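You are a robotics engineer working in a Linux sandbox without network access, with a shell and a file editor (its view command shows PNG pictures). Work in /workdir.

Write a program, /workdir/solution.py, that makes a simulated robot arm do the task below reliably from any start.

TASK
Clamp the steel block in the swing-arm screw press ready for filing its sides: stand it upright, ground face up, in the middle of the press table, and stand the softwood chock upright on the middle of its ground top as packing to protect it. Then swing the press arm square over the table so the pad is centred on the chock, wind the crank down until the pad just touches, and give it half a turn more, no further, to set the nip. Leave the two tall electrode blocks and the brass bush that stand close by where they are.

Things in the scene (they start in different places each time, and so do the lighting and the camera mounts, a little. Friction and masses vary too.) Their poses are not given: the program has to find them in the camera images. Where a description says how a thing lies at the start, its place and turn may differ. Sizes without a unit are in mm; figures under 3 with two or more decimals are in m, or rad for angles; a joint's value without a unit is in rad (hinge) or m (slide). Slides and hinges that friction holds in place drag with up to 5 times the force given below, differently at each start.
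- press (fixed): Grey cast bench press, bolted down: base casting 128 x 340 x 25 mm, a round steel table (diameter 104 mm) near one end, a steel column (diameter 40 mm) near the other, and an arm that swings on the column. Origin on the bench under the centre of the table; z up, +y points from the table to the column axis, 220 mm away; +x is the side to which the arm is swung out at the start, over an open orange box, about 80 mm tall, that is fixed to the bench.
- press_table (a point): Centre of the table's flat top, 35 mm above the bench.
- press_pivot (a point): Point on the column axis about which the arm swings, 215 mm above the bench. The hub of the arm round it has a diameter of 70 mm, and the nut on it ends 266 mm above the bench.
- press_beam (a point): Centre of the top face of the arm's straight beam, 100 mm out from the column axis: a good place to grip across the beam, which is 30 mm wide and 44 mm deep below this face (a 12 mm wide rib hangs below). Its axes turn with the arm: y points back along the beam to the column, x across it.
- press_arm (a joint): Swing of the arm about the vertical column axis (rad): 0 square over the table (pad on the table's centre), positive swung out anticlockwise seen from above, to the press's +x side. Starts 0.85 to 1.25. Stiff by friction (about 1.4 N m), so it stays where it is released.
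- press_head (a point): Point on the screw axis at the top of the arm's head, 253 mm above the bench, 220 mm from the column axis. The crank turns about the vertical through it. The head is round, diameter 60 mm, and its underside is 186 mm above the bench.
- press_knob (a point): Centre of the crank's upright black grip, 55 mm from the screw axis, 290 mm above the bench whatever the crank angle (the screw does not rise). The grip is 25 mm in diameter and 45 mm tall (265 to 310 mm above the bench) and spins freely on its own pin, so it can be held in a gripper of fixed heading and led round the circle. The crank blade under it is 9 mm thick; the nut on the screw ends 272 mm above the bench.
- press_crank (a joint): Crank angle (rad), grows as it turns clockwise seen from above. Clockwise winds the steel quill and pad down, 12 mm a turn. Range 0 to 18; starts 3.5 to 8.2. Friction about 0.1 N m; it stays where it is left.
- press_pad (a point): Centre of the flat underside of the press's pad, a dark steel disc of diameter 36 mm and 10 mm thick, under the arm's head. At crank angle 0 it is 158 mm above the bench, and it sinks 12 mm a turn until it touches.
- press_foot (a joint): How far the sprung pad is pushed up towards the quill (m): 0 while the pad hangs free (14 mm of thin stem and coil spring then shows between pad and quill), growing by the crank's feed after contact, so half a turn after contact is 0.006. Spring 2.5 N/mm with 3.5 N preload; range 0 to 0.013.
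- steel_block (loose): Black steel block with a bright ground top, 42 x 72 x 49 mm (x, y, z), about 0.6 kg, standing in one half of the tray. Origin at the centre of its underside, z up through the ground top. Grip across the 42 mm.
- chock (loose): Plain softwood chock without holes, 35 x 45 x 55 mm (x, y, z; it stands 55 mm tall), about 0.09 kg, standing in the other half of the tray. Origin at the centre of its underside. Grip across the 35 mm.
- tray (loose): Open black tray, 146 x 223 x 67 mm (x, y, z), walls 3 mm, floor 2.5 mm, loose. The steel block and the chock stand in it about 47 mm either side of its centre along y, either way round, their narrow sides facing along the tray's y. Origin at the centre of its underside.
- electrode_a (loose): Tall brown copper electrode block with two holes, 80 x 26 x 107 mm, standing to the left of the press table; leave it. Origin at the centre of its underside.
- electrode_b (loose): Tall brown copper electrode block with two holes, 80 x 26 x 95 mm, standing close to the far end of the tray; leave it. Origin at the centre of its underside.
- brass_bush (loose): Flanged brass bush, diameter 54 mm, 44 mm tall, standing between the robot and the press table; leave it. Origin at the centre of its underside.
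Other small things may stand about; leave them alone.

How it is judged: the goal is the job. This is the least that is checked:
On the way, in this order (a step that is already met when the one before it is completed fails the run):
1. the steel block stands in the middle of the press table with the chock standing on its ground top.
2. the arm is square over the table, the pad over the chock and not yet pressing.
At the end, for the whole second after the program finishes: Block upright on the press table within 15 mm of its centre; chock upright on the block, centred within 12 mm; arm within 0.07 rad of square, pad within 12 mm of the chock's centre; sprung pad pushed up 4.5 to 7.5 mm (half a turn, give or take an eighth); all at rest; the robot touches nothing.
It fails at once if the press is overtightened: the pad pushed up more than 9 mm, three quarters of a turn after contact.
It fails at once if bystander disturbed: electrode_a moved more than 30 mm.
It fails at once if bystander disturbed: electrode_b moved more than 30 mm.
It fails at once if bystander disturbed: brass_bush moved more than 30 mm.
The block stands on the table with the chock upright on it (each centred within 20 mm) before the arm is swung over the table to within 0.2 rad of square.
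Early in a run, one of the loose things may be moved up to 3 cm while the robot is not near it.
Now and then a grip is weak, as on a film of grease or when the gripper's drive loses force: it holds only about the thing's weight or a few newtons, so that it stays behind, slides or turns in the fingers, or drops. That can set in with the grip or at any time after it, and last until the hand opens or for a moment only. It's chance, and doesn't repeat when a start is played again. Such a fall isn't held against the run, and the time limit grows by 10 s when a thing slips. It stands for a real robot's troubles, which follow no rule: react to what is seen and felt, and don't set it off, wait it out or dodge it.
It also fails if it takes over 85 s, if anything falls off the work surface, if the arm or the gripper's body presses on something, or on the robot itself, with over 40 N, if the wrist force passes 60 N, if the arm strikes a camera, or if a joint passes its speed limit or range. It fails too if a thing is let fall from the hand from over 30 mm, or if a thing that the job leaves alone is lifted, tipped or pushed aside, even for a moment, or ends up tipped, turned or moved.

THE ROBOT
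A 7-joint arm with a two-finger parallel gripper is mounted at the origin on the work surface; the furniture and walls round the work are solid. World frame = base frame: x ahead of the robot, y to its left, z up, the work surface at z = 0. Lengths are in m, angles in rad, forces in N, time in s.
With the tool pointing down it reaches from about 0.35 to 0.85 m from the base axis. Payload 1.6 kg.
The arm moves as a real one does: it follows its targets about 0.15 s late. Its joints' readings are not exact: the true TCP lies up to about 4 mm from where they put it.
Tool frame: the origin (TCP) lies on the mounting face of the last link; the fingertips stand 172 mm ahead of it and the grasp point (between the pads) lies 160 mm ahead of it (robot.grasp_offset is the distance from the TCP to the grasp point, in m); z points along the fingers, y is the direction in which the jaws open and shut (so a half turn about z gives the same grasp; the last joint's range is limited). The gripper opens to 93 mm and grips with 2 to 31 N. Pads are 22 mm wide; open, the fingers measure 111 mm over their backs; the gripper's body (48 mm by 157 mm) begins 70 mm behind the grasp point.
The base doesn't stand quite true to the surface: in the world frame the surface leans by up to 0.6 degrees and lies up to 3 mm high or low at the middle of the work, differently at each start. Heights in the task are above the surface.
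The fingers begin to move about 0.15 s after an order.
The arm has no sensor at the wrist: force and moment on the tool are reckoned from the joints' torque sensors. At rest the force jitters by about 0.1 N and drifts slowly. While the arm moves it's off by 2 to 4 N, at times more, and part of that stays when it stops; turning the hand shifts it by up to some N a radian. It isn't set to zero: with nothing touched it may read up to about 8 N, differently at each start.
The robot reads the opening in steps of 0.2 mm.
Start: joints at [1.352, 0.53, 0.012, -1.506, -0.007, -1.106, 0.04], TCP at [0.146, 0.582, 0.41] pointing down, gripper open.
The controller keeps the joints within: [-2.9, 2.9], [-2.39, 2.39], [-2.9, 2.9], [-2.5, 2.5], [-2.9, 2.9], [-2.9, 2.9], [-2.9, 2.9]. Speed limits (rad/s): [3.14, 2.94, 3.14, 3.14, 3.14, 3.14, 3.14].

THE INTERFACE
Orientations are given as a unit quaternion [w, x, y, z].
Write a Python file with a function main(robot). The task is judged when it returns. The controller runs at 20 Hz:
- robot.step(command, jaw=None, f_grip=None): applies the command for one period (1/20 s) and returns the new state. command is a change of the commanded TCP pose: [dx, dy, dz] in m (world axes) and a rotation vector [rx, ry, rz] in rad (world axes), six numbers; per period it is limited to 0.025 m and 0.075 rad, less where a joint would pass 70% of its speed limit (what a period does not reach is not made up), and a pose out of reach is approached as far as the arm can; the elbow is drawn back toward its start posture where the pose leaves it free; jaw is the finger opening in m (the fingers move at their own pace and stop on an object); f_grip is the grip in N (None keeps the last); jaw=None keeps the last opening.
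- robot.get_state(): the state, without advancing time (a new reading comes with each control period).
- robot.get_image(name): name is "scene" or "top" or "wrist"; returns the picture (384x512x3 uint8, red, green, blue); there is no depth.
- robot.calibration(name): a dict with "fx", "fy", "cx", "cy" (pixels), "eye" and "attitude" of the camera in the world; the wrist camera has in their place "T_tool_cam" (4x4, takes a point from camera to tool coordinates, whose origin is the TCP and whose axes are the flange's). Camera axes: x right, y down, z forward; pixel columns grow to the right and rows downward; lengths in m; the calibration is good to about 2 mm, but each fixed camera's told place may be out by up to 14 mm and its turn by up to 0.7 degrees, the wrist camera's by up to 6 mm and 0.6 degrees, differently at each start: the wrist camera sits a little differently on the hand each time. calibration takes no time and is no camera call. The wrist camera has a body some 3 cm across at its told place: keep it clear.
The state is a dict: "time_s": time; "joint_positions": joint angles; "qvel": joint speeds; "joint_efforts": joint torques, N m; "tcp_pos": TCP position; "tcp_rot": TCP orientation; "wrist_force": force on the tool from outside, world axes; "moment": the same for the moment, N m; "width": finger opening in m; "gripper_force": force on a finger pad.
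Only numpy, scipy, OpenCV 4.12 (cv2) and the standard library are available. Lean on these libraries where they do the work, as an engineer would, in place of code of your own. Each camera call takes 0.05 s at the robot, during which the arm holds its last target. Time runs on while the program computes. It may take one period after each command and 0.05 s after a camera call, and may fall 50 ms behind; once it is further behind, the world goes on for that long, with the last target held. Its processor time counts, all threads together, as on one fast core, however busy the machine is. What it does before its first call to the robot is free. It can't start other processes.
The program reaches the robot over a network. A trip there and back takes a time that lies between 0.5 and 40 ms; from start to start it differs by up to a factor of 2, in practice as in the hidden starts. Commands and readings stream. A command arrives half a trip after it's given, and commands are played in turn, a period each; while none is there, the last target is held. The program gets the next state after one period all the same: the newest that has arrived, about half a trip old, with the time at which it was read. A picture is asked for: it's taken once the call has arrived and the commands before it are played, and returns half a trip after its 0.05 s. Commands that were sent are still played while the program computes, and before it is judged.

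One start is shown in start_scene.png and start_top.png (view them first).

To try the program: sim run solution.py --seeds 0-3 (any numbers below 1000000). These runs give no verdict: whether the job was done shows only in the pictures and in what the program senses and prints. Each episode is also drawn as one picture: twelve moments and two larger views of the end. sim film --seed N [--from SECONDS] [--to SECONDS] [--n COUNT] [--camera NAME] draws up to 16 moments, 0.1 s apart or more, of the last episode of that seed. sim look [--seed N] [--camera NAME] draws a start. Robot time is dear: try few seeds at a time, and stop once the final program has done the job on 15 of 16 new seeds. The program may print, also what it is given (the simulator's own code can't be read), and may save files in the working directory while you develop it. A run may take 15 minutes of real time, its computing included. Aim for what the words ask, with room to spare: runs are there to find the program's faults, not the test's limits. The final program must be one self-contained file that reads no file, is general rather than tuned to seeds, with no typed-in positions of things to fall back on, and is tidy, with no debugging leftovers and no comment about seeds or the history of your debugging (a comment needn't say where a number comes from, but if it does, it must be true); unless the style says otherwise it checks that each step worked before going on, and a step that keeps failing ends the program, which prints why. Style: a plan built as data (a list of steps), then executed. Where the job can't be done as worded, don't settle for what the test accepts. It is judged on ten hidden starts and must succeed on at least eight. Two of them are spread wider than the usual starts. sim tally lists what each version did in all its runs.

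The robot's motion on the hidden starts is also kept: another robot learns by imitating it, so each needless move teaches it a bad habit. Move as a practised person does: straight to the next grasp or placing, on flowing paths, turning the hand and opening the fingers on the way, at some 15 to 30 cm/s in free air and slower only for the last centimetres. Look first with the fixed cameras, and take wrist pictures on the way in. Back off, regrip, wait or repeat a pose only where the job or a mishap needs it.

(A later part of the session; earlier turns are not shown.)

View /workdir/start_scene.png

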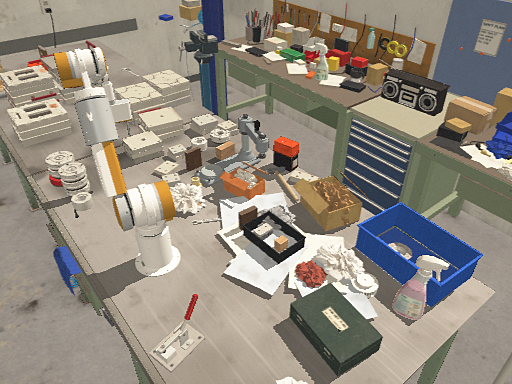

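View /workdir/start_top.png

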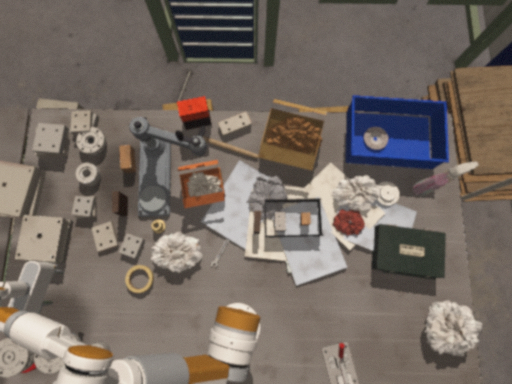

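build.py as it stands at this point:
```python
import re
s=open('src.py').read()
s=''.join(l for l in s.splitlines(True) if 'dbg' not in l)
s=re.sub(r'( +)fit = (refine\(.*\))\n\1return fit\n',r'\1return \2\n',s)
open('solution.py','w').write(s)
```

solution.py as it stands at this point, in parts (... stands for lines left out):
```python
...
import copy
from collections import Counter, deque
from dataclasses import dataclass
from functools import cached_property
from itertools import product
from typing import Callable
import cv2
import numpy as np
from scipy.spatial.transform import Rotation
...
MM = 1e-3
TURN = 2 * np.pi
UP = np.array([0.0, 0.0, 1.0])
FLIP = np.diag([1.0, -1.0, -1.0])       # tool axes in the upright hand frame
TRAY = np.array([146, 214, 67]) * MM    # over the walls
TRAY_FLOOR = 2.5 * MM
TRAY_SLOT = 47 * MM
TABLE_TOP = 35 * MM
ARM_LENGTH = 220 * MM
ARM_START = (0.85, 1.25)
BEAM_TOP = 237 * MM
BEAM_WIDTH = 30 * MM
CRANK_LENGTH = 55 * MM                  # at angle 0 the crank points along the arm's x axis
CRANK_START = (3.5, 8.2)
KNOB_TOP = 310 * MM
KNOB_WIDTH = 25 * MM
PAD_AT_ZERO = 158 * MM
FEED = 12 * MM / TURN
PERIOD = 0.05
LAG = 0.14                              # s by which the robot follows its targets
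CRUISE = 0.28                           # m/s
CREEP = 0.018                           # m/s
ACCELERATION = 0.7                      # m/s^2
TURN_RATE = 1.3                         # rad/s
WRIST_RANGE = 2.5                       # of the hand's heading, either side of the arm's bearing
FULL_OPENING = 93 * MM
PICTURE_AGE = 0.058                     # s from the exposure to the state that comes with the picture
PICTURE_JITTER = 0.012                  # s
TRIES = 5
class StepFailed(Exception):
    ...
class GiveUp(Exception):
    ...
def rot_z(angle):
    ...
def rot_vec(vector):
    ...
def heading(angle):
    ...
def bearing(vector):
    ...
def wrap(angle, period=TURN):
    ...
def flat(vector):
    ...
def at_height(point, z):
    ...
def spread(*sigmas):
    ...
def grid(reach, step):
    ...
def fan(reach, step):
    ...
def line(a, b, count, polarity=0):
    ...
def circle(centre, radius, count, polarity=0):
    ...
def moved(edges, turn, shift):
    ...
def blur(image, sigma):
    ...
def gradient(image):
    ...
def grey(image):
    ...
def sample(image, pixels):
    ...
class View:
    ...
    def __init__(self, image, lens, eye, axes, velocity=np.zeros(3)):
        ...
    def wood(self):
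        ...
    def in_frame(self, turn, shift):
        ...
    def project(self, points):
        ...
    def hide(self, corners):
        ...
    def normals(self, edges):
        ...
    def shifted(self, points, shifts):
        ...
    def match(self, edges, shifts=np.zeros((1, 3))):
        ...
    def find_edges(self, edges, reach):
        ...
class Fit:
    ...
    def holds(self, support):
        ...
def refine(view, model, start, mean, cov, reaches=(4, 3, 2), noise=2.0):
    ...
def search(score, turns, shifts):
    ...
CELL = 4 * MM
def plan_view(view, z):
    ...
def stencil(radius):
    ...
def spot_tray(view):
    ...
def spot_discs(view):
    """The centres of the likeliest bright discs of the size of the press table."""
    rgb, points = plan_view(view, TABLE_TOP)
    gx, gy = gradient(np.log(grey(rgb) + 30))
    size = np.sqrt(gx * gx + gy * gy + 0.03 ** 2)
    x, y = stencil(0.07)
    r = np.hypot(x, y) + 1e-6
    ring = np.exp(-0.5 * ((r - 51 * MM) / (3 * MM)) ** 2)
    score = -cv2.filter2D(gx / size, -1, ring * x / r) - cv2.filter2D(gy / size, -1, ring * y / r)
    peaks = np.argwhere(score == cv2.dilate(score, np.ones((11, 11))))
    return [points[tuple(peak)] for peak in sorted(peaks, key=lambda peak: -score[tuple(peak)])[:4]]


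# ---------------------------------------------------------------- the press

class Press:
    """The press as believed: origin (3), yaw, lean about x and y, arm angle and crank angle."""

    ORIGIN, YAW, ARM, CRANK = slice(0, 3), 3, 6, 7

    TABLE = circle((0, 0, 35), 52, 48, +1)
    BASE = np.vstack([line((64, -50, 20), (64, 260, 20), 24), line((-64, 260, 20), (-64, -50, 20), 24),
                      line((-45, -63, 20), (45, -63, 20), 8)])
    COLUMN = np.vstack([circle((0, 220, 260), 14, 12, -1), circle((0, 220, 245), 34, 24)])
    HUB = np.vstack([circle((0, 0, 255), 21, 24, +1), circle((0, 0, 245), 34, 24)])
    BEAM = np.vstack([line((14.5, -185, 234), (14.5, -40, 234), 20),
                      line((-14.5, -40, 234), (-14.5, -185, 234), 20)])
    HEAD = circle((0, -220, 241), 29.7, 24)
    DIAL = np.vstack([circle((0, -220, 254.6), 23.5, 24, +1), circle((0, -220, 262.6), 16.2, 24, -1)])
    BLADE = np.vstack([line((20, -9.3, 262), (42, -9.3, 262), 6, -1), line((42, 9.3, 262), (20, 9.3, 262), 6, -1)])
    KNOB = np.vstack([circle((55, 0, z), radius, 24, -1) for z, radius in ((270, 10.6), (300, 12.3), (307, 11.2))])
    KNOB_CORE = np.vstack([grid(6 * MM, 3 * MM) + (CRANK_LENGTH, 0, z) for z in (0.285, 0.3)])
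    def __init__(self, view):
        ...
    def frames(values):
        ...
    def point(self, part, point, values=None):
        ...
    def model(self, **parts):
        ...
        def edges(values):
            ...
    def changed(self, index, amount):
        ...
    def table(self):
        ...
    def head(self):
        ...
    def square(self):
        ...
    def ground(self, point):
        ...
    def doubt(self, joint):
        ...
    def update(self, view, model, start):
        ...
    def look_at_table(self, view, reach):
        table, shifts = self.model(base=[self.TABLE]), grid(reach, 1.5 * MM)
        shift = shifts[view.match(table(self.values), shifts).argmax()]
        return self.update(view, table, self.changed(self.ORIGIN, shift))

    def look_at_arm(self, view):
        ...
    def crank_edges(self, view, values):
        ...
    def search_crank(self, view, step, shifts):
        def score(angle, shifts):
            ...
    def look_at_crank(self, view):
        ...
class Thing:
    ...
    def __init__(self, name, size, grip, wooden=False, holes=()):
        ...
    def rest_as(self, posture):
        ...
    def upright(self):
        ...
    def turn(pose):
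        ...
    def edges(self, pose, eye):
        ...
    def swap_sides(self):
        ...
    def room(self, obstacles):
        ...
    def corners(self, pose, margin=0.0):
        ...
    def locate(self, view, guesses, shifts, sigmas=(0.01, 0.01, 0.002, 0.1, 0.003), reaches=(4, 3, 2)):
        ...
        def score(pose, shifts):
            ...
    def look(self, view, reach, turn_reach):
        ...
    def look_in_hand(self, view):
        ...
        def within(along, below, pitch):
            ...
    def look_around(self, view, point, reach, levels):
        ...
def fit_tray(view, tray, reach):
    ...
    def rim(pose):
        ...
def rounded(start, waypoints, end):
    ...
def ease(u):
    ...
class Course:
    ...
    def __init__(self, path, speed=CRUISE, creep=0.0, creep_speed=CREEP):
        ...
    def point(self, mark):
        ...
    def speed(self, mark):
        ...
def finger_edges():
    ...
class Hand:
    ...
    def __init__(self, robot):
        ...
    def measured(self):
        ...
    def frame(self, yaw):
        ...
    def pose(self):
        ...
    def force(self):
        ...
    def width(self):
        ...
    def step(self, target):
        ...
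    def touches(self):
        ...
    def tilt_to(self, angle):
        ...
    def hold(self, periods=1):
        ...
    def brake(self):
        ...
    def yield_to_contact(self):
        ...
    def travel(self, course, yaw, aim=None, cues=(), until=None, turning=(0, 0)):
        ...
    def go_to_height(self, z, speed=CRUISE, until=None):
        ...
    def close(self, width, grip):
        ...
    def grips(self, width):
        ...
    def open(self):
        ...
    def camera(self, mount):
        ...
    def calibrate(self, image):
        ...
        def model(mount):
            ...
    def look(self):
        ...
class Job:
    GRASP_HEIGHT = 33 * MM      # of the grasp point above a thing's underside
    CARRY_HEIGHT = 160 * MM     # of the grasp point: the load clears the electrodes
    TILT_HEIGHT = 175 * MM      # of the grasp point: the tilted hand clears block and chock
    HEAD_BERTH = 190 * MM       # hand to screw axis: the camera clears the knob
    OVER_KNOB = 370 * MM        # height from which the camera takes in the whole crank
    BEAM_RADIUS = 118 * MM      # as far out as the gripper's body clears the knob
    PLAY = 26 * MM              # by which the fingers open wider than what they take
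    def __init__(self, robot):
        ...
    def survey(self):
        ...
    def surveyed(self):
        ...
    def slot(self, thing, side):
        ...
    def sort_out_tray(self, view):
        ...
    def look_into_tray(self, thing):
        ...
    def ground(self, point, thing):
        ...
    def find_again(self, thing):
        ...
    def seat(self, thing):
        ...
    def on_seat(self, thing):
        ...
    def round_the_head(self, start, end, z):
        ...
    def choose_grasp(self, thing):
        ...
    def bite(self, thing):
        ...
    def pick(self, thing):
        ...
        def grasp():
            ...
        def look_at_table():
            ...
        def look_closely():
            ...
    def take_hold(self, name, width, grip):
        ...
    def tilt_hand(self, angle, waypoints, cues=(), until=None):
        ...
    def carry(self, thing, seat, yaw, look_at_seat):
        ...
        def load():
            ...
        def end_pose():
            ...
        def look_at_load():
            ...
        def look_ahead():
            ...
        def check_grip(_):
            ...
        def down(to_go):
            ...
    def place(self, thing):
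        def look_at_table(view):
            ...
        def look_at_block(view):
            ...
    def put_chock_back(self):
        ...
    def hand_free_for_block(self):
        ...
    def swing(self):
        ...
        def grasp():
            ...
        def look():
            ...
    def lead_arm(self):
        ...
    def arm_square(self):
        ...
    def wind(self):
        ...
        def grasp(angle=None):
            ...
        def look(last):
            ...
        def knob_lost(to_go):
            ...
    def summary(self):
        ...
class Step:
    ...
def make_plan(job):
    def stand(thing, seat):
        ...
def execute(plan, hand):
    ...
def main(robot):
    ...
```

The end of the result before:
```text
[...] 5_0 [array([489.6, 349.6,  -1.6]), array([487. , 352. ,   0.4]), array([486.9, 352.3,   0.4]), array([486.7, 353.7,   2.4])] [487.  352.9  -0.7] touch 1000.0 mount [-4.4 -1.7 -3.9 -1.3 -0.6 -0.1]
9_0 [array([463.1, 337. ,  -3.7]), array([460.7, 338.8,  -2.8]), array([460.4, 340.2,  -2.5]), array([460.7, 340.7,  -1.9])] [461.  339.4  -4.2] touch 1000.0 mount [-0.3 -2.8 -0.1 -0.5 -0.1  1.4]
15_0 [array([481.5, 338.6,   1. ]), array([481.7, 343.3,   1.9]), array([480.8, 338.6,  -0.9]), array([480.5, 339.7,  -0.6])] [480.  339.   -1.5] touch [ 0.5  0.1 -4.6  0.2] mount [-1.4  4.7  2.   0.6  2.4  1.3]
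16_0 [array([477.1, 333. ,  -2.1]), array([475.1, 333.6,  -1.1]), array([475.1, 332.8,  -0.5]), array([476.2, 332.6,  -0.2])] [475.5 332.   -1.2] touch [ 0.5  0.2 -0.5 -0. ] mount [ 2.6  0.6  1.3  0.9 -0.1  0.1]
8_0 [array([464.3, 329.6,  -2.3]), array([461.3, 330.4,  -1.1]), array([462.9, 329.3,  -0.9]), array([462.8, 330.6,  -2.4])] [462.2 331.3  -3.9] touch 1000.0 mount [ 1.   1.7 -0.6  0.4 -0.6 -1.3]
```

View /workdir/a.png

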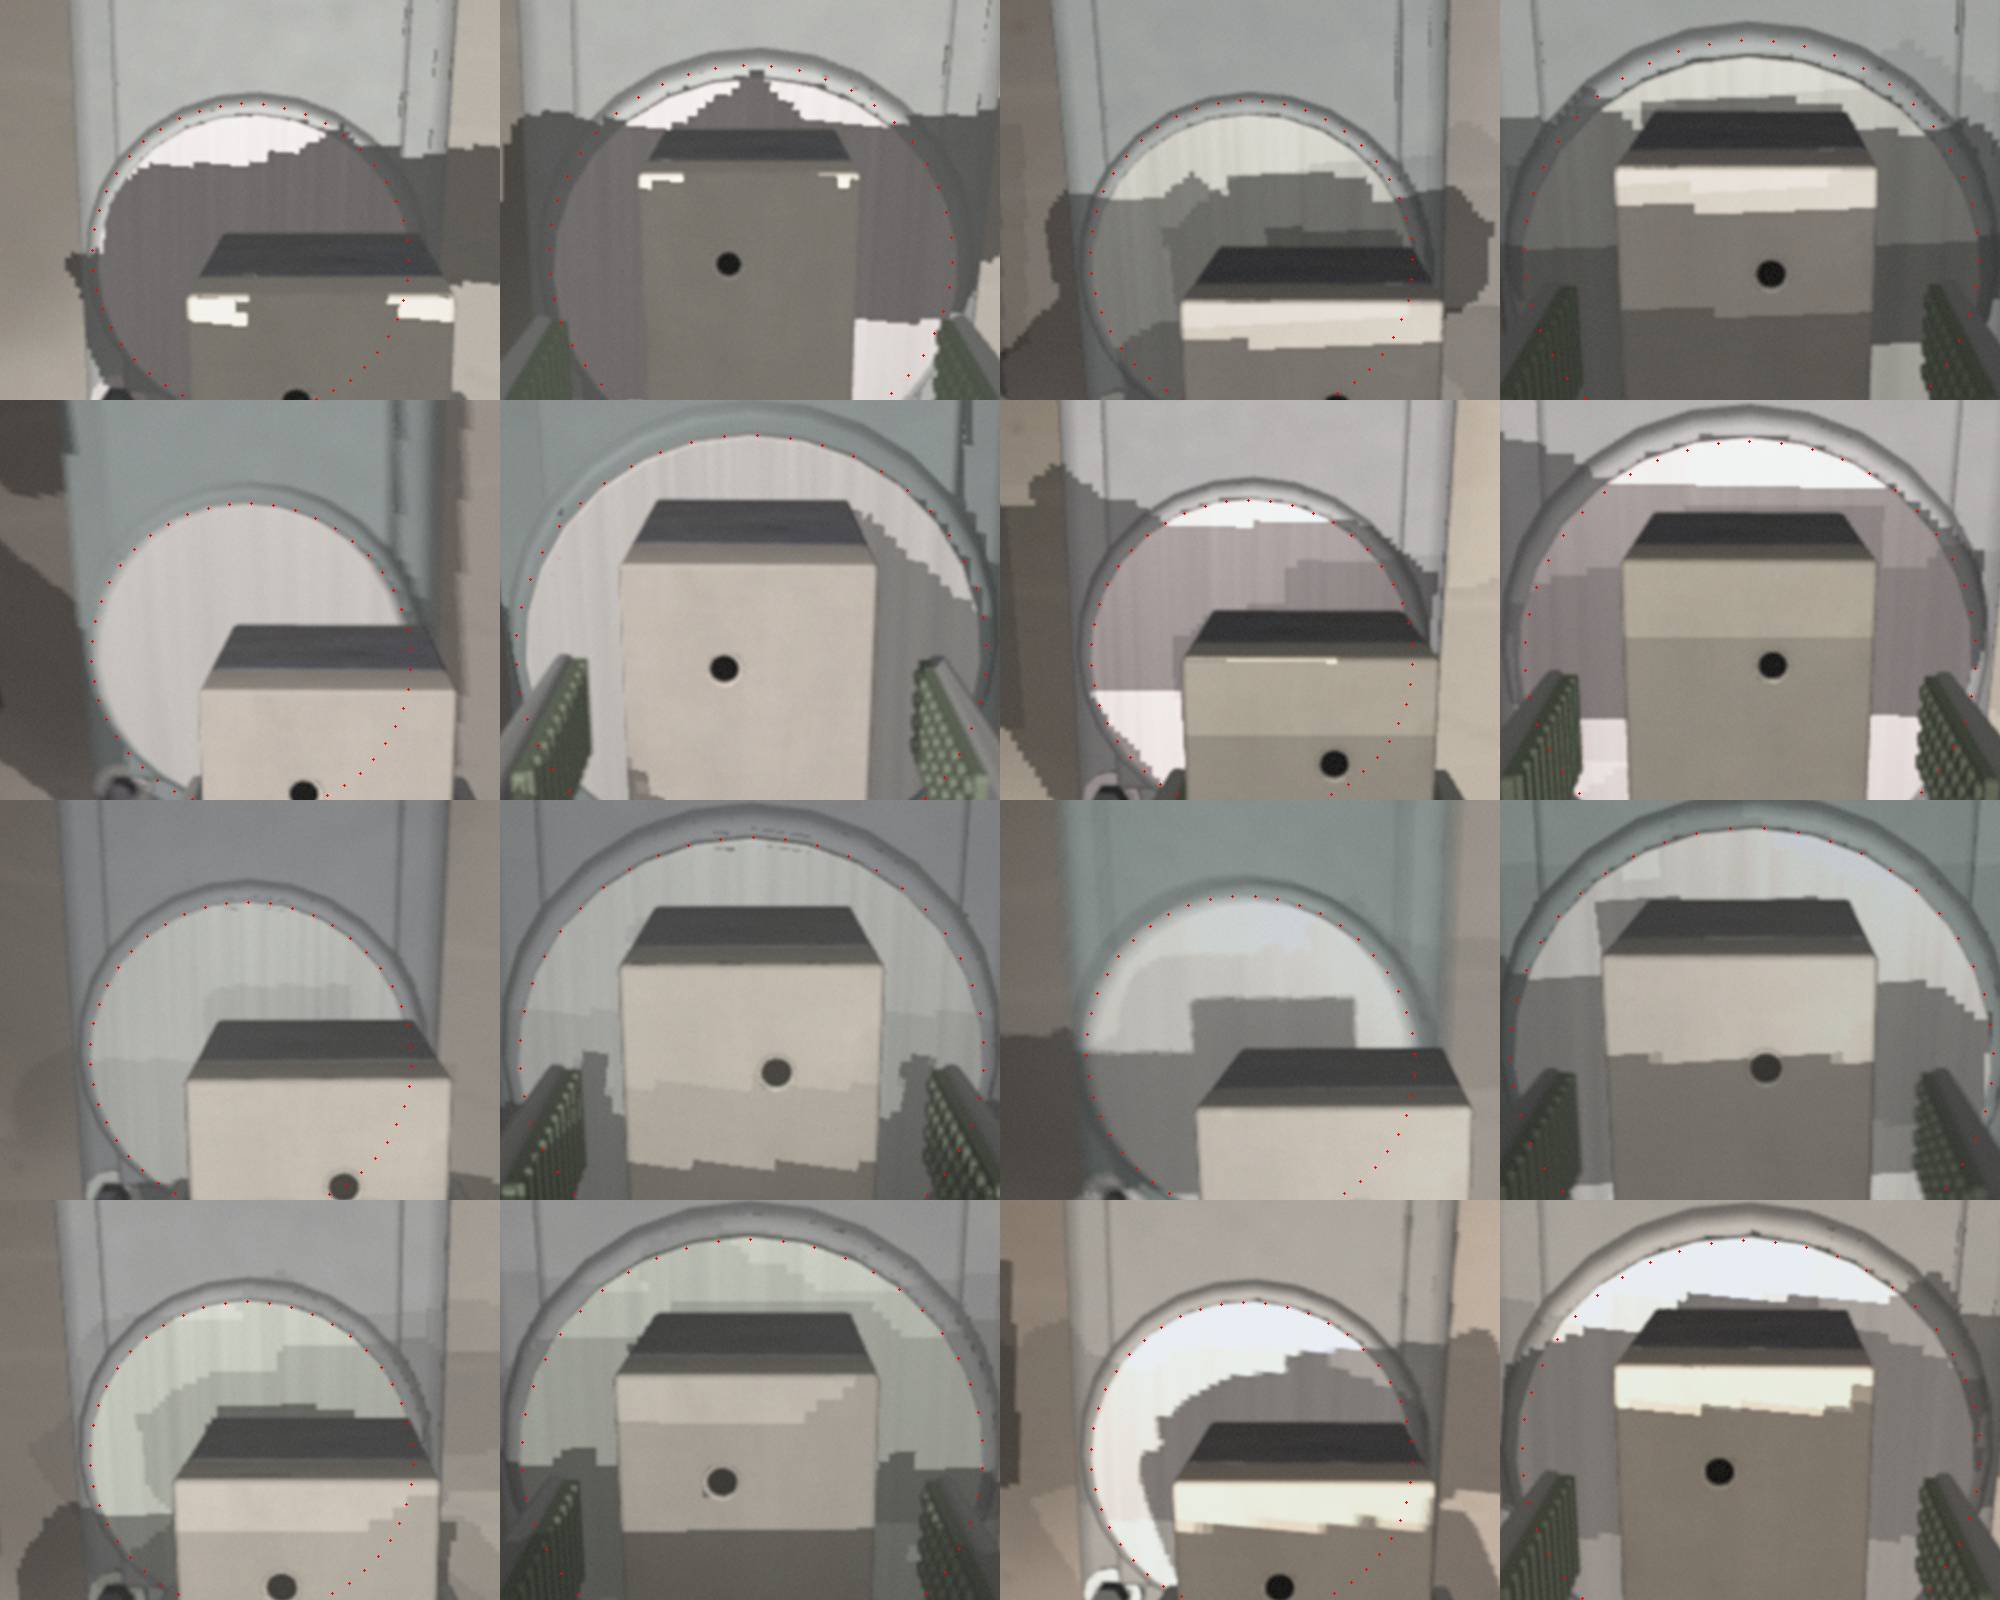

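```bash
cd /workdir && cat > t10.py <<'E'
import glob,numpy as np,src,show,cv2,sys
from src import *
D=[]
for f in sorted(glob.glob('d/s*_*.pkl')):
    s=f[3:-4]
    R=show.rec(s); L=R['log']
    k=[i for i,l in enumerate(L) if l[1]=='touch']
    if not k: continue
    k=k[0]
    pre=[l for l in L[:k] if l[1]=='press']; P=[l for l in L if l[1]=='press']
    if len(pre)<2 or len(P)<4: continue
    lk=[x for x in L[:k] if x[1]=='look'][-1]
    v=View(R['pics'][lk[2]][1],R['cal']['wrist'],lk[3],lk[4]); loc=copy.copy(v); loc.eye,loc.axes=lk[5],lk[6]
    t=Thing('b',(.072,.042,.049),1); loc.hide(t.corners(np.array([0,0,.016,0,0]),.004))
    for side in (-1,1): loc.hide(np.array([(x, side * (.021 + y * MM), z * MM) for x in (-0.012, 0.012) for y, z in ((3, -9), (8, -9), (3, 58), (11, 58))]))
    D.append((s,v,pre[0][2],pre[-1][2],P[3][2]))
if __name__=='__main__':
  for s,v,a,b,c in D:
    if s[:2] in('3_','7_'): continue
    sc=[(round(float(v.match(moved(circle((0,0,z),r,48,-1),np.eye(3),b[:3]))[0]),2),z,float(r)) for z in (25,) for r in np.arange(55,63,.5)]
    print(s,max(sc),[x[0] for x in sc])
E
python3 t10.py
```

```text
0_0 (0.36, 25, 59.5) [-0.45, -0.51, -0.54, -0.54, -0.48, -0.33, -0.1, 0.13, 0.3, 0.36, 0.31, 0.2, 0.07, -0.03, -0.08, -0.11]
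10_0 (0.3, 25, 59.5) [-0.38, -0.42, -0.44, -0.43, -0.37, -0.22, -0.02, 0.17, 0.28, 0.3, 0.23, 0.12, 0.01, -0.07, -0.1, -0.11]
11_0 (0.07, 25, 59.0) [-0.4, -0.41, -0.38, -0.31, -0.19, -0.07, 0.02, 0.06, 0.07, 0.05, 0.01, -0.04, -0.08, -0.11, -0.13, -0.13]
11_1 (0.07, 25, 58.5) [-0.4, -0.39, -0.34, -0.26, -0.15, -0.04, 0.03, 0.07, 0.06, 0.02, -0.02, -0.07, -0.1, -0.12, -0.13, -0.13]
12_1 (0.4, 25, 59.0) [-0.54, -0.57, -0.57, -0.54, -0.43, -0.22, 0.06, 0.29, 0.4, 0.39, 0.28, 0.13, -0.01, -0.09, -0.11, -0.1]
13_0 (0.3, 25, 59.0) [-0.33, -0.37, -0.4, -0.39, -0.3, -0.13, 0.08, 0.24, 0.3, 0.28, 0.19, 0.08, -0.0, -0.04, -0.05, -0.06]
14_0 (0.34, 25, 59.5) [-0.43, -0.46, -0.47, -0.46, -0.41, -0.28, -0.07, 0.14, 0.29, 0.34, 0.3, 0.22, 0.11, 0.0, -0.07, -0.12]
15_0 (0.21, 25, 60.0) [-0.55, -0.51, -0.42, -0.28, -0.13, -0.01, 0.07, 0.13, 0.17, 0.2, 0.21, 0.19, 0.16, 0.11, 0.08, 0.05]
16_0 (0.38, 25, 59.5) [-0.42, -0.47, -0.5, -0.5, -0.42, -0.24, 0.02, 0.25, 0.37, 0.38, 0.31, 0.2, 0.1, 0.02, -0.03, -0.07]
1_0 (0.38, 25, 59.0) [-0.45, -0.49, -0.5, -0.46, -0.35, -0.16, 0.08, 0.27, 0.38, 0.37, 0.28, 0.15, 0.05, -0.01, -0.03, -0.03]
2_0 (0.15, 25, 59.0) [-0.5, -0.54, -0.54, -0.49, -0.36, -0.19, -0.02, 0.11, 0.15, 0.14, 0.07, -0.01, -0.07, -0.11, -0.12, -0.11]
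4_0 (0.37, 25, 59.0) [-0.46, -0.5, -0.51, -0.48, -0.37, -0.17, 0.07, 0.27, 0.37, 0.35, 0.26, 0.13, 0.02, -0.04, -0.06, -0.06]
5_0 (0.38, 25, 59.5) [-0.46, -0.49, -0.5, -0.48, -0.4, -0.24, -0.03, 0.18, 0.33, 0.38, 0.33, 0.22, 0.1, 0.0, -0.04, -0.05]
6_0 (0.39, 25, 59.5) [-0.49, -0.53, -0.55, -0.54, -0.48, -0.32, -0.07, 0.18, 0.34, 0.39, 0.33, 0.21, 0.08, -0.0, -0.04, -0.06]
8_0 (0.38, 25, 59.0) [-0.49, -0.52, -0.52, -0.48, -0.36, -0.14, 0.11, 0.3, 0.38, 0.36, 0.26, 0.13, 0.03, -0.03, -0.04, -0.04]
9_0 (0.36, 25, 59.0) [-0.49, -0.52, -0.51, -0.47, -0.35, -0.16, 0.08, 0.26, 0.36, 0.35, 0.26, 0.14, 0.04, -0.02, -0.05, -0.07]
```

```bash
cd /workdir && cat > t11.py <<'E'
from t10 import *
import t10
np.set_printoptions(precision=1,suppress=True,linewidth=200)
T0=Press.TABLE; BOSS=circle((0,0,25),59.3,48,-1)
def run(v,a,edges,reaches):
    p=Press.__new__(Press); p.values=a.copy(); p.cov=spread(.003,.003,.002,.03,.005,.005,.05,.3)
    table,shifts=p.model(base=edges),grid(.012,1.5*MM)
    shift=shifts[v.match(table(p.values),shifts).argmax()]
    cov=p.cov+spread(0.002, 0.002, 0.0015, 0.003, 0.002, 0.002, 0.002, 0.01)
    f=refine(v,table,p.changed(p.ORIGIN,shift),p.values,cov,reaches)
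    return f,shift
for s,v,a,b,c in D:
    out=[]
    for edges,re in (([T0],(6,4,3,2)),([T0],(3,2,2)),([T0,BOSS],(6,4,3,2)),([T0,BOSS],(3,2,2))):
        f,sh=run(v,a,edges,re); out.append('%s %.2f'%((f.values[:3]-c[:3])*1e3,f.support))
    print(s.ljust(5),' | '.join(o.ljust(24) for o in out))
E
python3 t11.py
```

```text
0_0   [-1.   0.8  0.4] 1.00    | [-1.   0.8  0.4] 1.00    | [-1.1  0.9  0.5] 0.90    | [-1.1  0.9  0.5] 0.90   
10_0  [ 1.  -0.6 -3.2] 0.96    | [ 1.  -0.6 -3.2] 0.92    | [ 0.8 -0.7 -2.9] 0.78    | [ 0.8 -0.7 -2.9] 0.80   
11_0  [-3.1  2.9 -0.5] 0.75    | [-3.1  2.9 -0.4] 0.79    | [-3.3  3.1 -0.7] 0.51    | [-3.3  3.  -0.5] 0.47   
11_1  [-1.1  1.2 -1.8] 0.64    | [-1.1  1.2 -1.8] 0.68    | [-1.3  1.5 -2.2] 0.44    | [-1.3  1.4 -1.9] 0.41   
12_1  [-0.  -0.8 -1.1] 1.00    | [-0.  -0.8 -1.2] 1.00    | [-0.2 -0.8 -1.4] 0.97    | [-0.2 -0.8 -1.4] 0.97   
13_0  [-0.7 -0.8 -0.1] 0.93    | [-0.7 -0.7 -0.1] 0.93    | [-0.9 -0.8 -0.1] 0.82    | [-0.9 -0.9 -0.1] 0.81   
14_0  [ 2.1  1.6 -0.7] 0.52    | [ 2.2  1.8 -0.6] 0.56    | [ 4.3 -1.9 -1.1] 0.83    | [ 4.3 -1.9 -1.1] 0.83   
15_0  [1.1 3.9 2. ] 0.53       | [1.1 3.9 2. ] 0.57       | [0.7 4.6 0.8] 0.53       | [0.7 4.6 0.9] 0.58      
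16_0  [-1.2  1.1 -1.6] 0.96    | [-1.2  1.1 -1.6] 0.96    | [-1.3  1.1 -1.7] 0.94    | [-1.3  1.1 -1.8] 0.94   
1_0   [-3.3 -0.6  1.5] 1.00    | [-3.3 -0.6  1.5] 1.00    | [-3.5 -0.6  1.2] 0.96    | [-3.5 -0.6  1.2] 0.96   
2_0   [-2.2  0.6  1.2] 1.00    | [-2.2  0.6  1.1] 1.00    | [-2.5  0.6  0.8] 0.84    | [-2.5  0.7  0.7] 0.84   
3_0   [3.6 2.8 0.8] 0.59       | [3.5 2.8 0.7] 0.52       | [-0.5  1.4 -0. ] 0.83    | [-0.5  1.4 -0.1] 0.83   
3_1   [ 4.3  1.3 -3.1] 0.68    | [ 4.5  1.2 -3.1] 0.64    | [ 0.7 -0.6 -3. ] 0.88    | [ 0.7 -0.6 -3. ] 0.88   
4_0   [-2.4 -1.6  0.3] 0.73    | [-2.4 -1.6  0.2] 0.73    | [-2.6 -1.5 -0.1] 0.85    | [-2.6 -1.5 -0.1] 0.83   
5_0   [ 0.3 -1.5 -3. ] 1.00    | [ 0.3 -1.5 -3. ] 0.96    | [ 0.  -1.4 -2.8] 0.96    | [ 0.  -1.4 -2.8] 0.96   
6_0   [-2.8  0.6 -1.1] 0.96    | [-2.8  0.6 -1.1] 1.00    | [-3.   0.5 -0.7] 0.96    | [-3.   0.6 -0.8] 0.96   
7_0   [ 4.9  2.3 -3. ] 0.48    | [ 5.   1.7 -3.1] 0.43    | [ 0.2  1.8 -2.7] 0.91    | [ 0.2  1.8 -2.7] 0.91   
8_0   [-1.6  0.   0.6] 1.00    | [-1.5  0.   0.6] 1.00    | [-1.8 -0.1  0.5] 0.96    | [-1.8 -0.1  0.4] 0.96   
9_0   [-0.3 -1.5 -2.2] 1.00    | [-0.3 -1.5 -2.2] 1.00    | [-0.5 -1.5 -2.5] 0.96    | [-0.5 -1.5 -2.5] 0.96
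```

```bash
cd /workdir && cat > t12.py <<'E'
import glob,numpy as np,src,show,cv2,sys
from src import *
np.set_printoptions(precision=1,suppress=True,linewidth=200)
T0=Press.TABLE; BOSS=circle((0,0,25),59.3,48,-1)
for f in sorted(glob.glob('d/s*_*.pkl')):
    s=f[3:-4]; R=show.rec(s); L=R['log']
    k=[i for i,l in enumerate(L) if l[1]=='press']
    if len(k)<4: continue
    lk=[x for x in L[:k[0]] if x[1]=='look'][-1]; a=[l for l in L if l[1]=='survey'][0][2]; c=L[k[3]][2]
    v=View(R['pics'][lk[2]][1],R['cal']['wrist'],lk[3],lk[4]); out=[]
    for edges in ([T0],[T0,BOSS]):
        p=Press.__new__(Press); p.values=a.copy(); p.cov=spread(0.015, 0.015, 0.004, 0.03, 0.005, 0.005, 0.05, 0.3)
        table,shifts=p.model(base=edges),grid(.04,1.5*MM); m=v.match(table(p.values),shifts)
        shift=shifts[m.argmax()]; far=np.linalg.norm(shifts-shift,axis=1)>.01
        ft=refine(v,table,p.changed(p.ORIGIN,shift),p.values,p.cov,(6,4,3,2))
        out.append('%s sup %.2f m %.2f/%.2f'%((ft.values[:3]-c[:3])*1e3,ft.support,m.max(),m[far].max()))
    print(s.ljust(5),' | '.join(o.ljust(42) for o in out))
E
python3 t12.py
```

```text
0_0   [-0.3 -3.  -0.4] sup 0.96 m 0.92/0.32      | [-0.6 -2.9  0.1] sup 0.96 m 0.73/0.13     
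10_0  [ 2.1 -0.6 -4. ] sup 1.00 m 0.88/0.27      | [ 1.7 -0.4 -3.4] sup 0.96 m 0.70/0.16     
11_0  [-1.2 -0.4 -0.1] sup 0.73 m 0.95/0.37      | [-1.  -0.5  0.1] sup 0.55 m 0.48/0.14     
11_1  [ 0.4 -2.5 -1.3] sup 0.56 m 0.95/0.37      | [ 1.2 -4.3 -2.8] sup 0.52 m 0.49/0.14     
12_1  [ 2.  -3.5 -0.8] sup 1.00 m 0.88/0.33      | [ 1.9 -3.4 -0.8] sup 0.93 m 0.78/0.15     
13_0  [ 2.4 -3.  -0.2] sup 1.00 m 0.92/0.28      | [ 2.1 -2.8  0.5] sup 0.96 m 0.74/0.13     
14_0  [ 3.9 -2.3 -0. ] sup 0.98 m 0.88/0.32      | [ 3.8 -2.2 -0.4] sup 0.92 m 0.75/0.11     
15_0  [ 0.9 -1.1  1.7] sup 0.79 m 0.96/0.34      | [ 1.2 -1.6  0.9] sup 0.58 m 0.55/0.20     
16_0  [ 0.9  0.5 -1.8] sup 1.00 m 0.88/0.32      | [ 0.3  0.5 -1.1] sup 0.97 m 0.74/0.14     
1_0   [-0.2 -6.9  1.2] sup 1.00 m 0.86/0.32      | [-0.8 -6.6  2.3] sup 0.89 m 0.71/0.15     
2_0   [ 3.3 -6.3  0.5] sup 0.98 m 0.89/0.36      | [ 2.9 -6.1  1.6] sup 0.82 m 0.56/0.17     
3_0   [ 1.1 -1.8  0.3] sup 0.94 m 0.83/0.25      | [ 1.  -1.8  0.1] sup 0.94 m 0.76/0.11     
3_1   [ 1.7 -0.7 -2.8] sup 0.98 m 0.81/0.28      | [ 1.6 -0.5 -3.2] sup 0.96 m 0.73/0.13     
4_0   [ 1.4 -8.2 -0.4] sup 0.92 m 0.74/0.30      | [ 0.6 -8.   0.6] sup 0.81 m 0.66/0.19     
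5_0   [ 2.9 -4.1 -3.9] sup 1.00 m 0.90/0.32      | [ 2.6 -3.8 -3.3] sup 0.94 m 0.75/0.14     
6_0   [-1.1 -0.4 -2.2] sup 0.98 m 0.91/0.32      | [-1.6 -0.2 -1.6] sup 0.94 m 0.77/0.14     
7_0   [ 2.3  1.1 -3.3] sup 0.98 m 0.88/0.35      | [ 1.9  1.3 -3.2] sup 0.94 m 0.73/0.17     
8_0   [ 1.5 -0.9  0.2] sup 1.00 m 0.95/0.33      | [ 1.2 -0.8  0.8] sup 0.93 m 0.77/0.15     
9_0   [ 2.4 -3.6 -1.6] sup 1.00 m 0.91/0.34      | [ 1.8 -3.4 -0.6] sup 0.91 m 0.74/0.17
```

```bash
cd /workdir && python3 - <<'E'
s=open('src.py').read()
def rep(a,b):
    global s
    assert s.count(a)==1,a
    s=s.replace(a,b)
rep("""    TABLE = circle((0, 0, 35), 52, 48, +1)
""","""    TABLE = circle((0, 0, 35), 52, 48, +1)
    BOSS = circle((0, 0, 25), 59.3, 48, -1)     # the cast rim round the table
""")
rep("table, shifts = self.model(base=[self.TABLE]), grid(reach, 1.5 * MM)","table, shifts = self.model(base=[self.TABLE, self.BOSS]), grid(reach, 1.5 * MM)")
open('src.py','w').write(s)
E
python3 build.py; sim run solution.py --seeds 104-107
```

```text
seed 104: ran (32.95 s, 0.18 s of it while the program computed)
  peaks (forces smoothed over 0.04 s; joint_speed as a share of its limit): {'wrist_N': 17.39, 'joint_speed': 0.44}
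  printed:
    Done: the block stands 2.7 mm and the chock 2.0 mm off centre, the arm is 0.009 rad from square, and the crank is 0.49 turns past the reckoned contact.
seed 105: ran (33.1 s, 0.24 s of it while the program computed)
  peaks (forces smoothed over 0.04 s; joint_speed as a share of its limit): {'wrist_N': 20.76, 'joint_speed': 0.46}
  printed:
    Done: the block stands 2.9 mm and the chock 1.4 mm off centre, the arm is 0.002 rad from square, and the crank is 0.50 turns past the reckoned contact.
seed 106: ran (33.12 s, 0.22 s of it while the program computed)
  peaks (forces smoothed over 0.04 s; joint_speed as a share of its limit): {'wrist_N': 16.17, 'joint_speed': 0.45}
  printed:
    Done: the block stands 3.6 mm and the chock 0.4 mm off centre, the arm is 0.004 rad from square, and the crank is 0.49 turns past the reckoned contact.
seed 107: ran (33.35 s, 0.25 s of it while the program computed)
  peaks (forces smoothed over 0.04 s; joint_speed as a share of its limit): {'wrist_N': 17.06, 'joint_speed': 0.45}
  printed:
    Done: the block stands 3.9 mm and the chock 1.1 mm off centre, the arm is 0.001 rad from square, and the crank is 0.49 turns past the reckoned contact.
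seed 104 drawn, picture: /workdir/pics/film_53_104.png
seed 105 drawn, picture: /workdir/pics/film_53_105.png
seed 106 drawn, picture: /workdir/pics/film_53_106.png
seed 107 drawn, picture: /workdir/pics/film_53_107.png
4 run
```

```bash
cd /workdir && sim run solution.py --seeds 108-111
```

```text
seed 108: ran (32.54 s, 0.24 s of it while the program computed)
  peaks (forces smoothed over 0.04 s; joint_speed as a share of its limit): {'wrist_N': 15.92, 'joint_speed': 0.44}
  printed:
    Done: the block stands 3.3 mm and the chock 0.8 mm off centre, the arm is 0.003 rad from square, and the crank is 0.50 turns past the reckoned contact.
seed 109: ran (34.45 s, 0.24 s of it while the program computed)
  peaks (forces smoothed over 0.04 s; joint_speed as a share of its limit): {'wrist_N': 18.91, 'joint_speed': 0.45}
  printed:
    Done: the block stands 0.9 mm and the chock 0.5 mm off centre, the arm is 0.000 rad from square, and the crank is 0.50 turns past the reckoned contact.
seed 110: ran (31.32 s, 0.25 s of it while the program computed)
  peaks (forces smoothed over 0.04 s; joint_speed as a share of its limit): {'wrist_N': 16.29, 'joint_speed': 0.45}
  printed:
    Done: the block stands 2.3 mm and the chock 1.7 mm off centre, the arm is 0.008 rad from square, and the crank is 0.50 turns past the reckoned contact.
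seed 111: ran (33.27 s, 0.32 s of it while the program computed)
  peaks (forces smoothed over 0.04 s; joint_speed as a share of its limit): {'wrist_N': 18.55, 'joint_speed': 0.46}
  printed:
    Done: the block stands 1.5 mm and the chock 0.8 mm off centre, the arm is 0.002 rad from square, and the crank is 0.49 turns past the reckoned contact.
seed 108 drawn, picture: /workdir/pics/film_57_108.png
seed 109 drawn, picture: /workdir/pics/film_57_109.png
seed 110 drawn, picture: /workdir/pics/film_57_110.png
seed 111 drawn, picture: /workdir/pics/film_57_111.png
4 run
```

```bash
cd /workdir && sim run solution.py --seeds 112-115
```

```text
seed 112: ran (32.05 s, 0.27 s of it while the program computed)
  peaks (forces smoothed over 0.04 s; joint_speed as a share of its limit): {'wrist_N': 17.0, 'joint_speed': 0.45}
  printed:
    Done: the block stands 4.2 mm and the chock 1.3 mm off centre, the arm is 0.008 rad from square, and the crank is 0.50 turns past the reckoned contact.
seed 113: ran (32.94 s, 0.37 s of it while the program computed)
  peaks (forces smoothed over 0.04 s; joint_speed as a share of its limit): {'wrist_N': 20.98, 'joint_speed': 0.45}
  printed:
    Done: the block stands 1.4 mm and the chock 1.0 mm off centre, the arm is 0.010 rad from square, and the crank is 0.50 turns past the reckoned contact.
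seed 114: ran (33.9 s, 0.23 s of it while the program computed)
  peaks (forces smoothed over 0.04 s; joint_speed as a share of its limit): {'wrist_N': 15.79, 'joint_speed': 0.45}
  printed:
    Done: the block stands 1.3 mm and the chock 1.2 mm off centre, the arm is 0.001 rad from square, and the crank is 0.50 turns past the reckoned contact.
seed 115: ran (32.1 s, 0.25 s of it while the program computed)
  peaks (forces smoothed over 0.04 s; joint_speed as a share of its limit): {'wrist_N': 17.14, 'joint_speed': 0.45}
  printed:
    Done: the block stands 1.2 mm and the chock 1.4 mm off centre, the arm is 0.005 rad from square, and the crank is 0.49 turns past the reckoned contact.
seed 112 drawn, picture: /workdir/pics/film_61_112.png
seed 113 drawn, picture: /workdir/pics/film_61_113.png
seed 114 drawn, picture: /workdir/pics/film_61_114.png
seed 115 drawn, picture: /workdir/pics/film_61_115.png
4 run
```

```bash
cd /workdir && sim run solution.py --seeds 116-119; sim tally
```

```text
seed 116: ran (32.42 s, 0.37 s of it while the program computed)
  peaks (forces smoothed over 0.04 s; joint_speed as a share of its limit): {'wrist_N': 17.72, 'joint_speed': 0.45}
  printed:
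    Done: the block stands 0.7 mm and the chock 1.2 mm off centre, the arm is 0.014 rad from square, and the crank is 0.50 turns past the reckoned contact.
seed 117: ran (32.02 s, 0.29 s of it while the program computed)
  peaks (forces smoothed over 0.04 s; joint_speed as a share of its limit): {'wrist_N': 16.62, 'joint_speed': 0.44}
  printed:
    Done: the block stands 1.2 mm and the chock 0.9 mm off centre, the arm is 0.003 rad from square, and the crank is 0.50 turns past the reckoned contact.
seed 118: ran (35.94 s, 0.54 s of it while the program computed)
  peaks (forces smoothed over 0.04 s; joint_speed as a share of its limit): {'wrist_N': 15.77, 'joint_speed': 0.45}
  printed:
    Could not stand the chock on the block: the chock is not seen standing in the middle.
    Done: the block stands 2.2 mm and the chock 0.9 mm off centre, the arm is 0.010 rad from square, and the crank is 0.50 turns past the reckoned contact.
seed 119: ran (33.54 s, 0.28 s of it while the program computed)
  peaks (forces smoothed over 0.04 s; joint_speed as a share of its limit): {'wrist_N': 15.35, 'joint_speed': 0.44}
  printed:
    Done: the block stands 2.5 mm and the chock 1.8 mm off centre, the arm is 0.015 rad from square, and the crank is 0.50 turns past the reckoned contact.
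seed 116 drawn, picture: /workdir/pics/film_65_116.png
seed 117 drawn, picture: /workdir/pics/film_65_117.png
seed 118 drawn, picture: /workdir/pics/film_65_118.png
seed 119 drawn, picture: /workdir/pics/film_65_119.png
4 run
versions 1-6: 34 runs
version 7, dev.py: 1 runs, on seeds 11; peak wrist force 17 N, highest fall 0 mm, largest shift of a thing to be left alone 0 mm
version 8, dev.py: 1 runs, on seeds 11; peak wrist force 18 N, highest fall 0 mm, largest shift of a thing to be left alone 0 mm
version 9, dev.py: 1 runs, on seeds 12; peak wrist force 66 N, highest fall 91 mm, largest shift of a thing to be left alone 2 mm
version 10, dev.py: 1 runs, on seeds 13; peak wrist force 62 N, highest fall 75 mm, largest shift of a thing to be left alone 0 mm
version 11, dev.py: 1 runs, on seeds 12; peak wrist force 15 N, highest fall 91 mm, largest shift of a thing to be left alone 1 mm
version 12, dev.py: 1 runs, on seeds 12; peak wrist force 15 N, highest fall 102 mm, largest shift of a thing to be left alone 0 mm
version 13, dev.py: 1 runs, on seeds 3; peak wrist force 45 N, highest fall 90 mm, largest shift of a thing to be left alone 0 mm
version 14, dev.py: 1 runs, on seeds 13; peak wrist force 18 N, highest fall 63 mm, largest shift of a thing to be left alone 0 mm
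version 15, dev.py: 1 runs, on seeds 14; peak wrist force 52 N, highest fall 0 mm, largest shift of a thing to be left alone 0 mm
version 16, dev.py: 2 runs, on seeds 15-16; peak wrist force 18 N, highest fall 0 mm, largest shift of a thing to be left alone 0 mm
version 17, solution.py: 4 runs, on seeds 100-103; peak wrist force 17 N, highest fall 0 mm, largest shift of a thing to be left alone 0 mm
version 18, solution.py as it stands: 16 runs, on seeds 104-119; peak wrist force 21 N, highest fall 0 mm, largest shift of a thing to be left alone 0 mm
```

```bash
cd /workdir && sim film --seed 118 --from 17.5 --to 25 --n 16 --camera wrist; python3 - <<'E'
import cv2,glob,numpy as np
I=[]
for s in range(104,120):
    im=cv2.imread(sorted(glob.glob(f'pics/film_*_{s}.png'))[-1])[675:,:600].copy()
    im=cv2.resize(im,(480,360)); cv2.putText(im,str(s),(400,25),0,.8,(0,255,255),2); I.append(im)
cv2.imwrite('a.png',np.vstack([np.hstack(I[i:i+4]) for i in range(0,16,4)]))
E
ls -t pics | head -1
```

View /workdir/a.png

```text
picture: /workdir/pics/part_5_118.png
part_5_118.png
```

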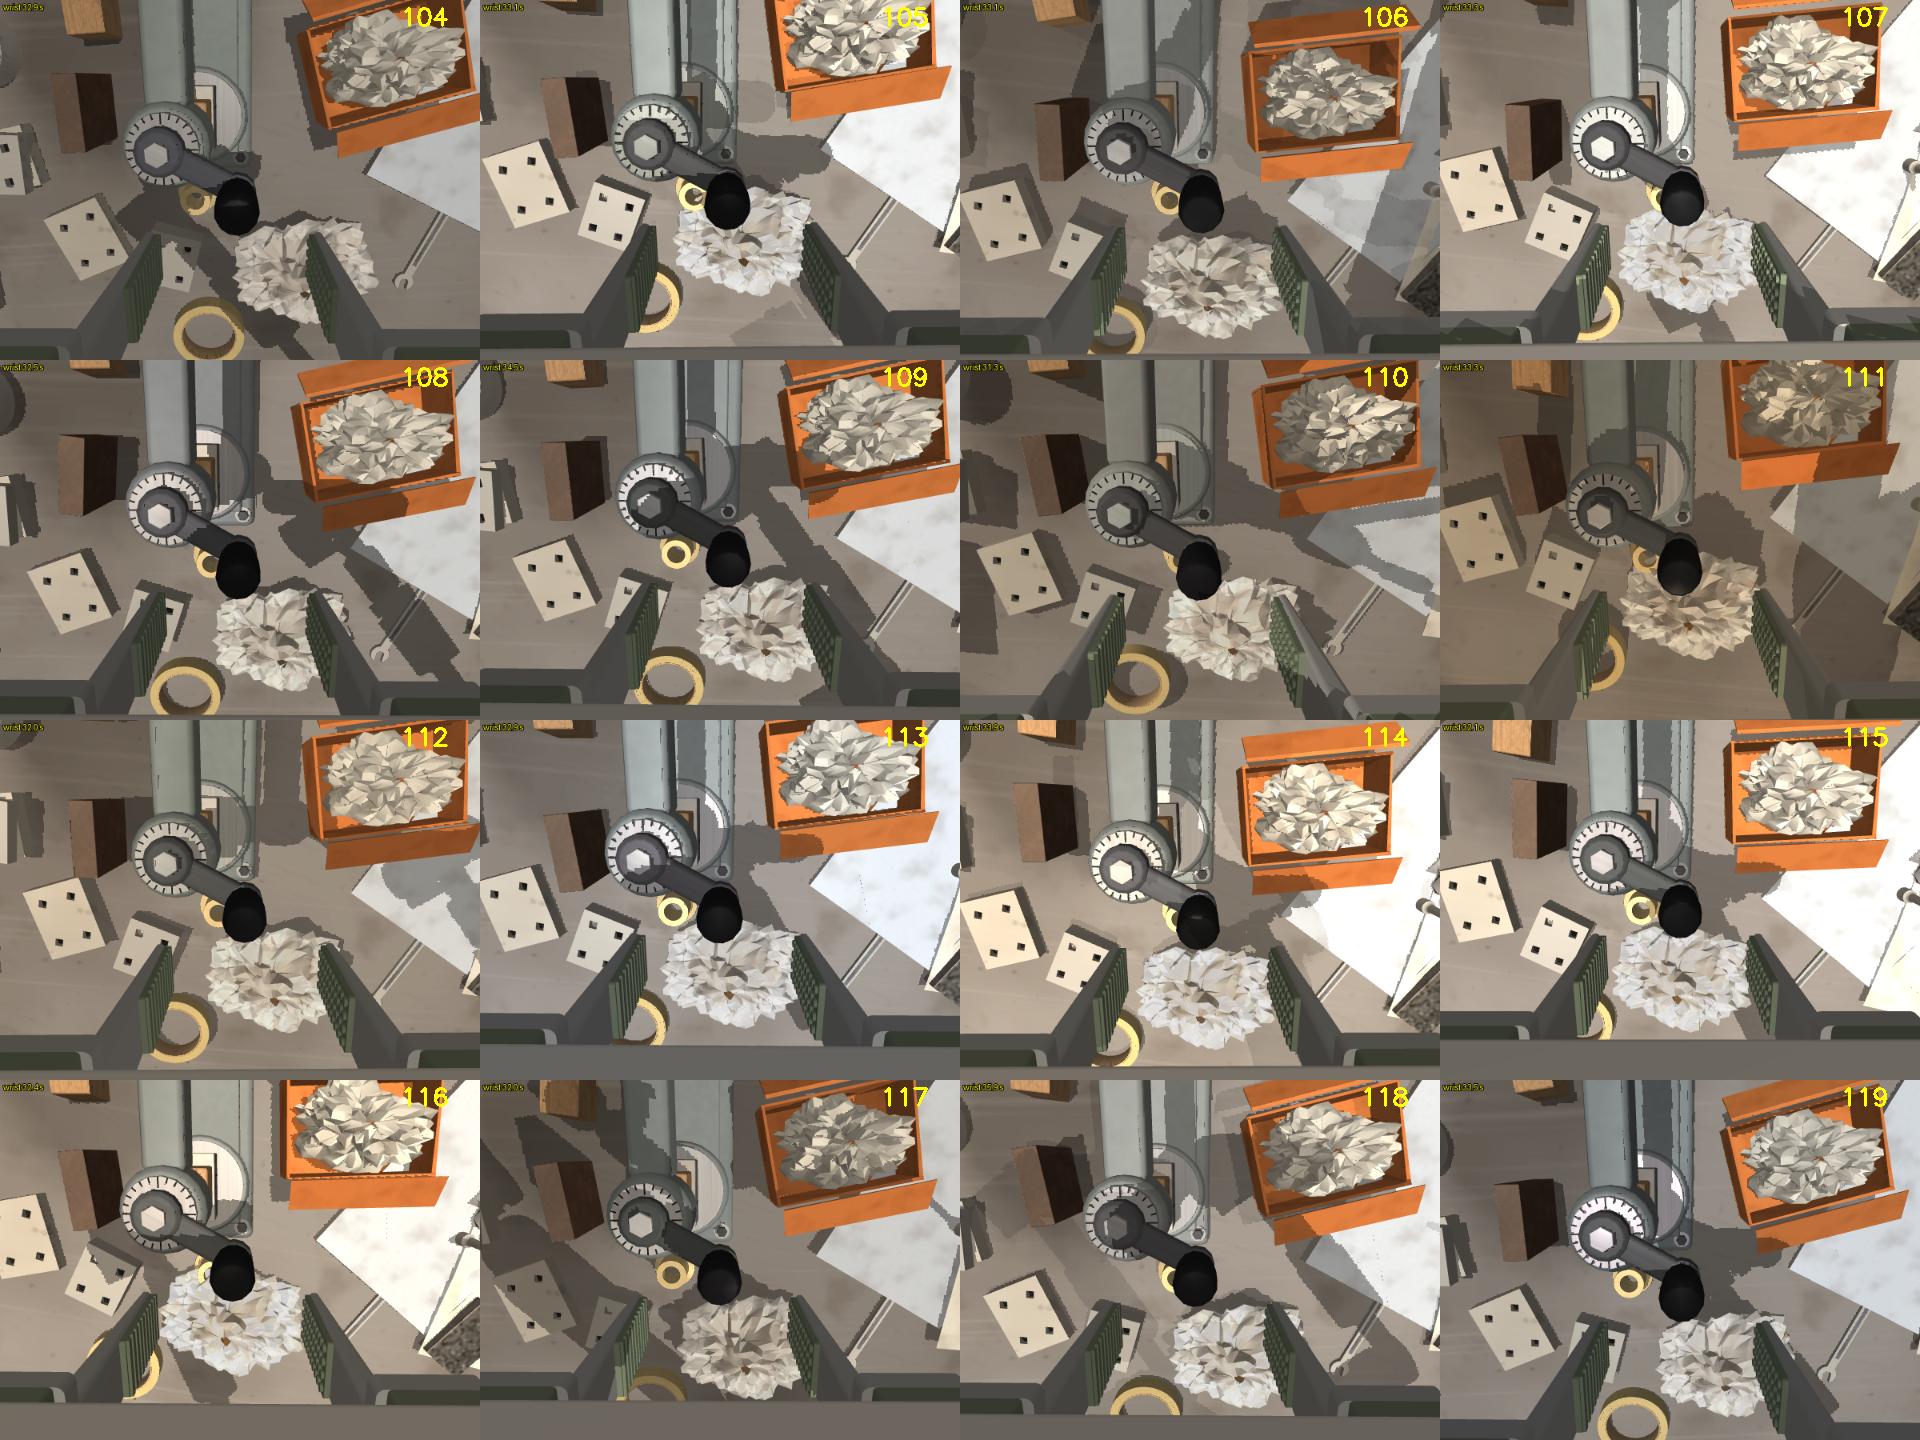

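View /workdir/pics/part_5_118.png

```bash
cd /workdir && grep -n -i -E "dbg|seed|open\(|pickle|import|print" solution.py
```

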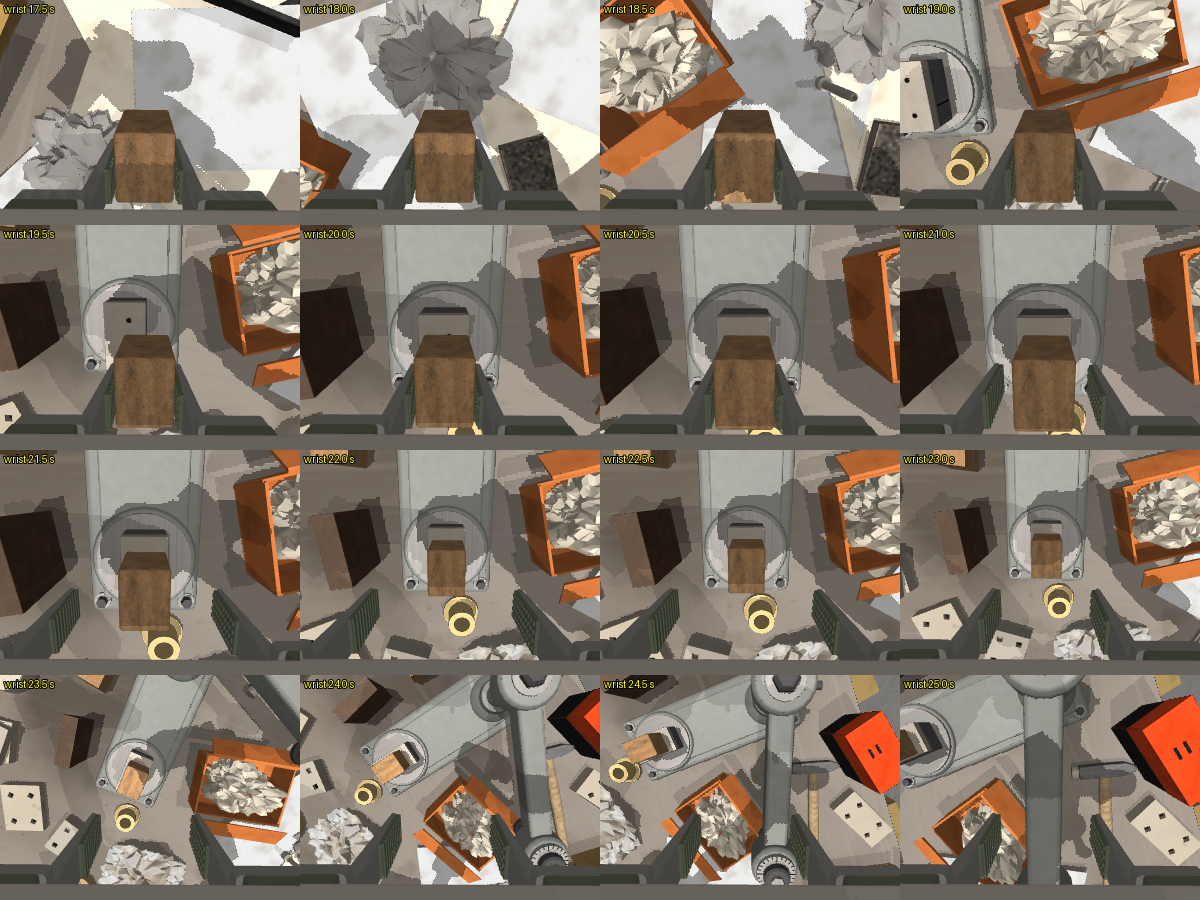

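```text
10:import copy
11:from collections import Counter, deque
12:from dataclasses import dataclass
13:from functools import cached_property
14:from itertools import product
15:from typing import Callable
17:import cv2
18:import numpy as np
19:from scipy.spatial.transform import Rotation
792:    def open(self):
1039:            self.hand.open()
1104:        hand.open()
1169:            hand.open()
1227:            hand.open()
1275:            print(f"Giving up: could not {step.name} in {TRIES} tries.")
1280:            print(f"Giving up: {reason}.")
1284:            print(f"Could not {step.name}: {failure}.")
1291:        print(f"Done: {job.summary()}.")
```

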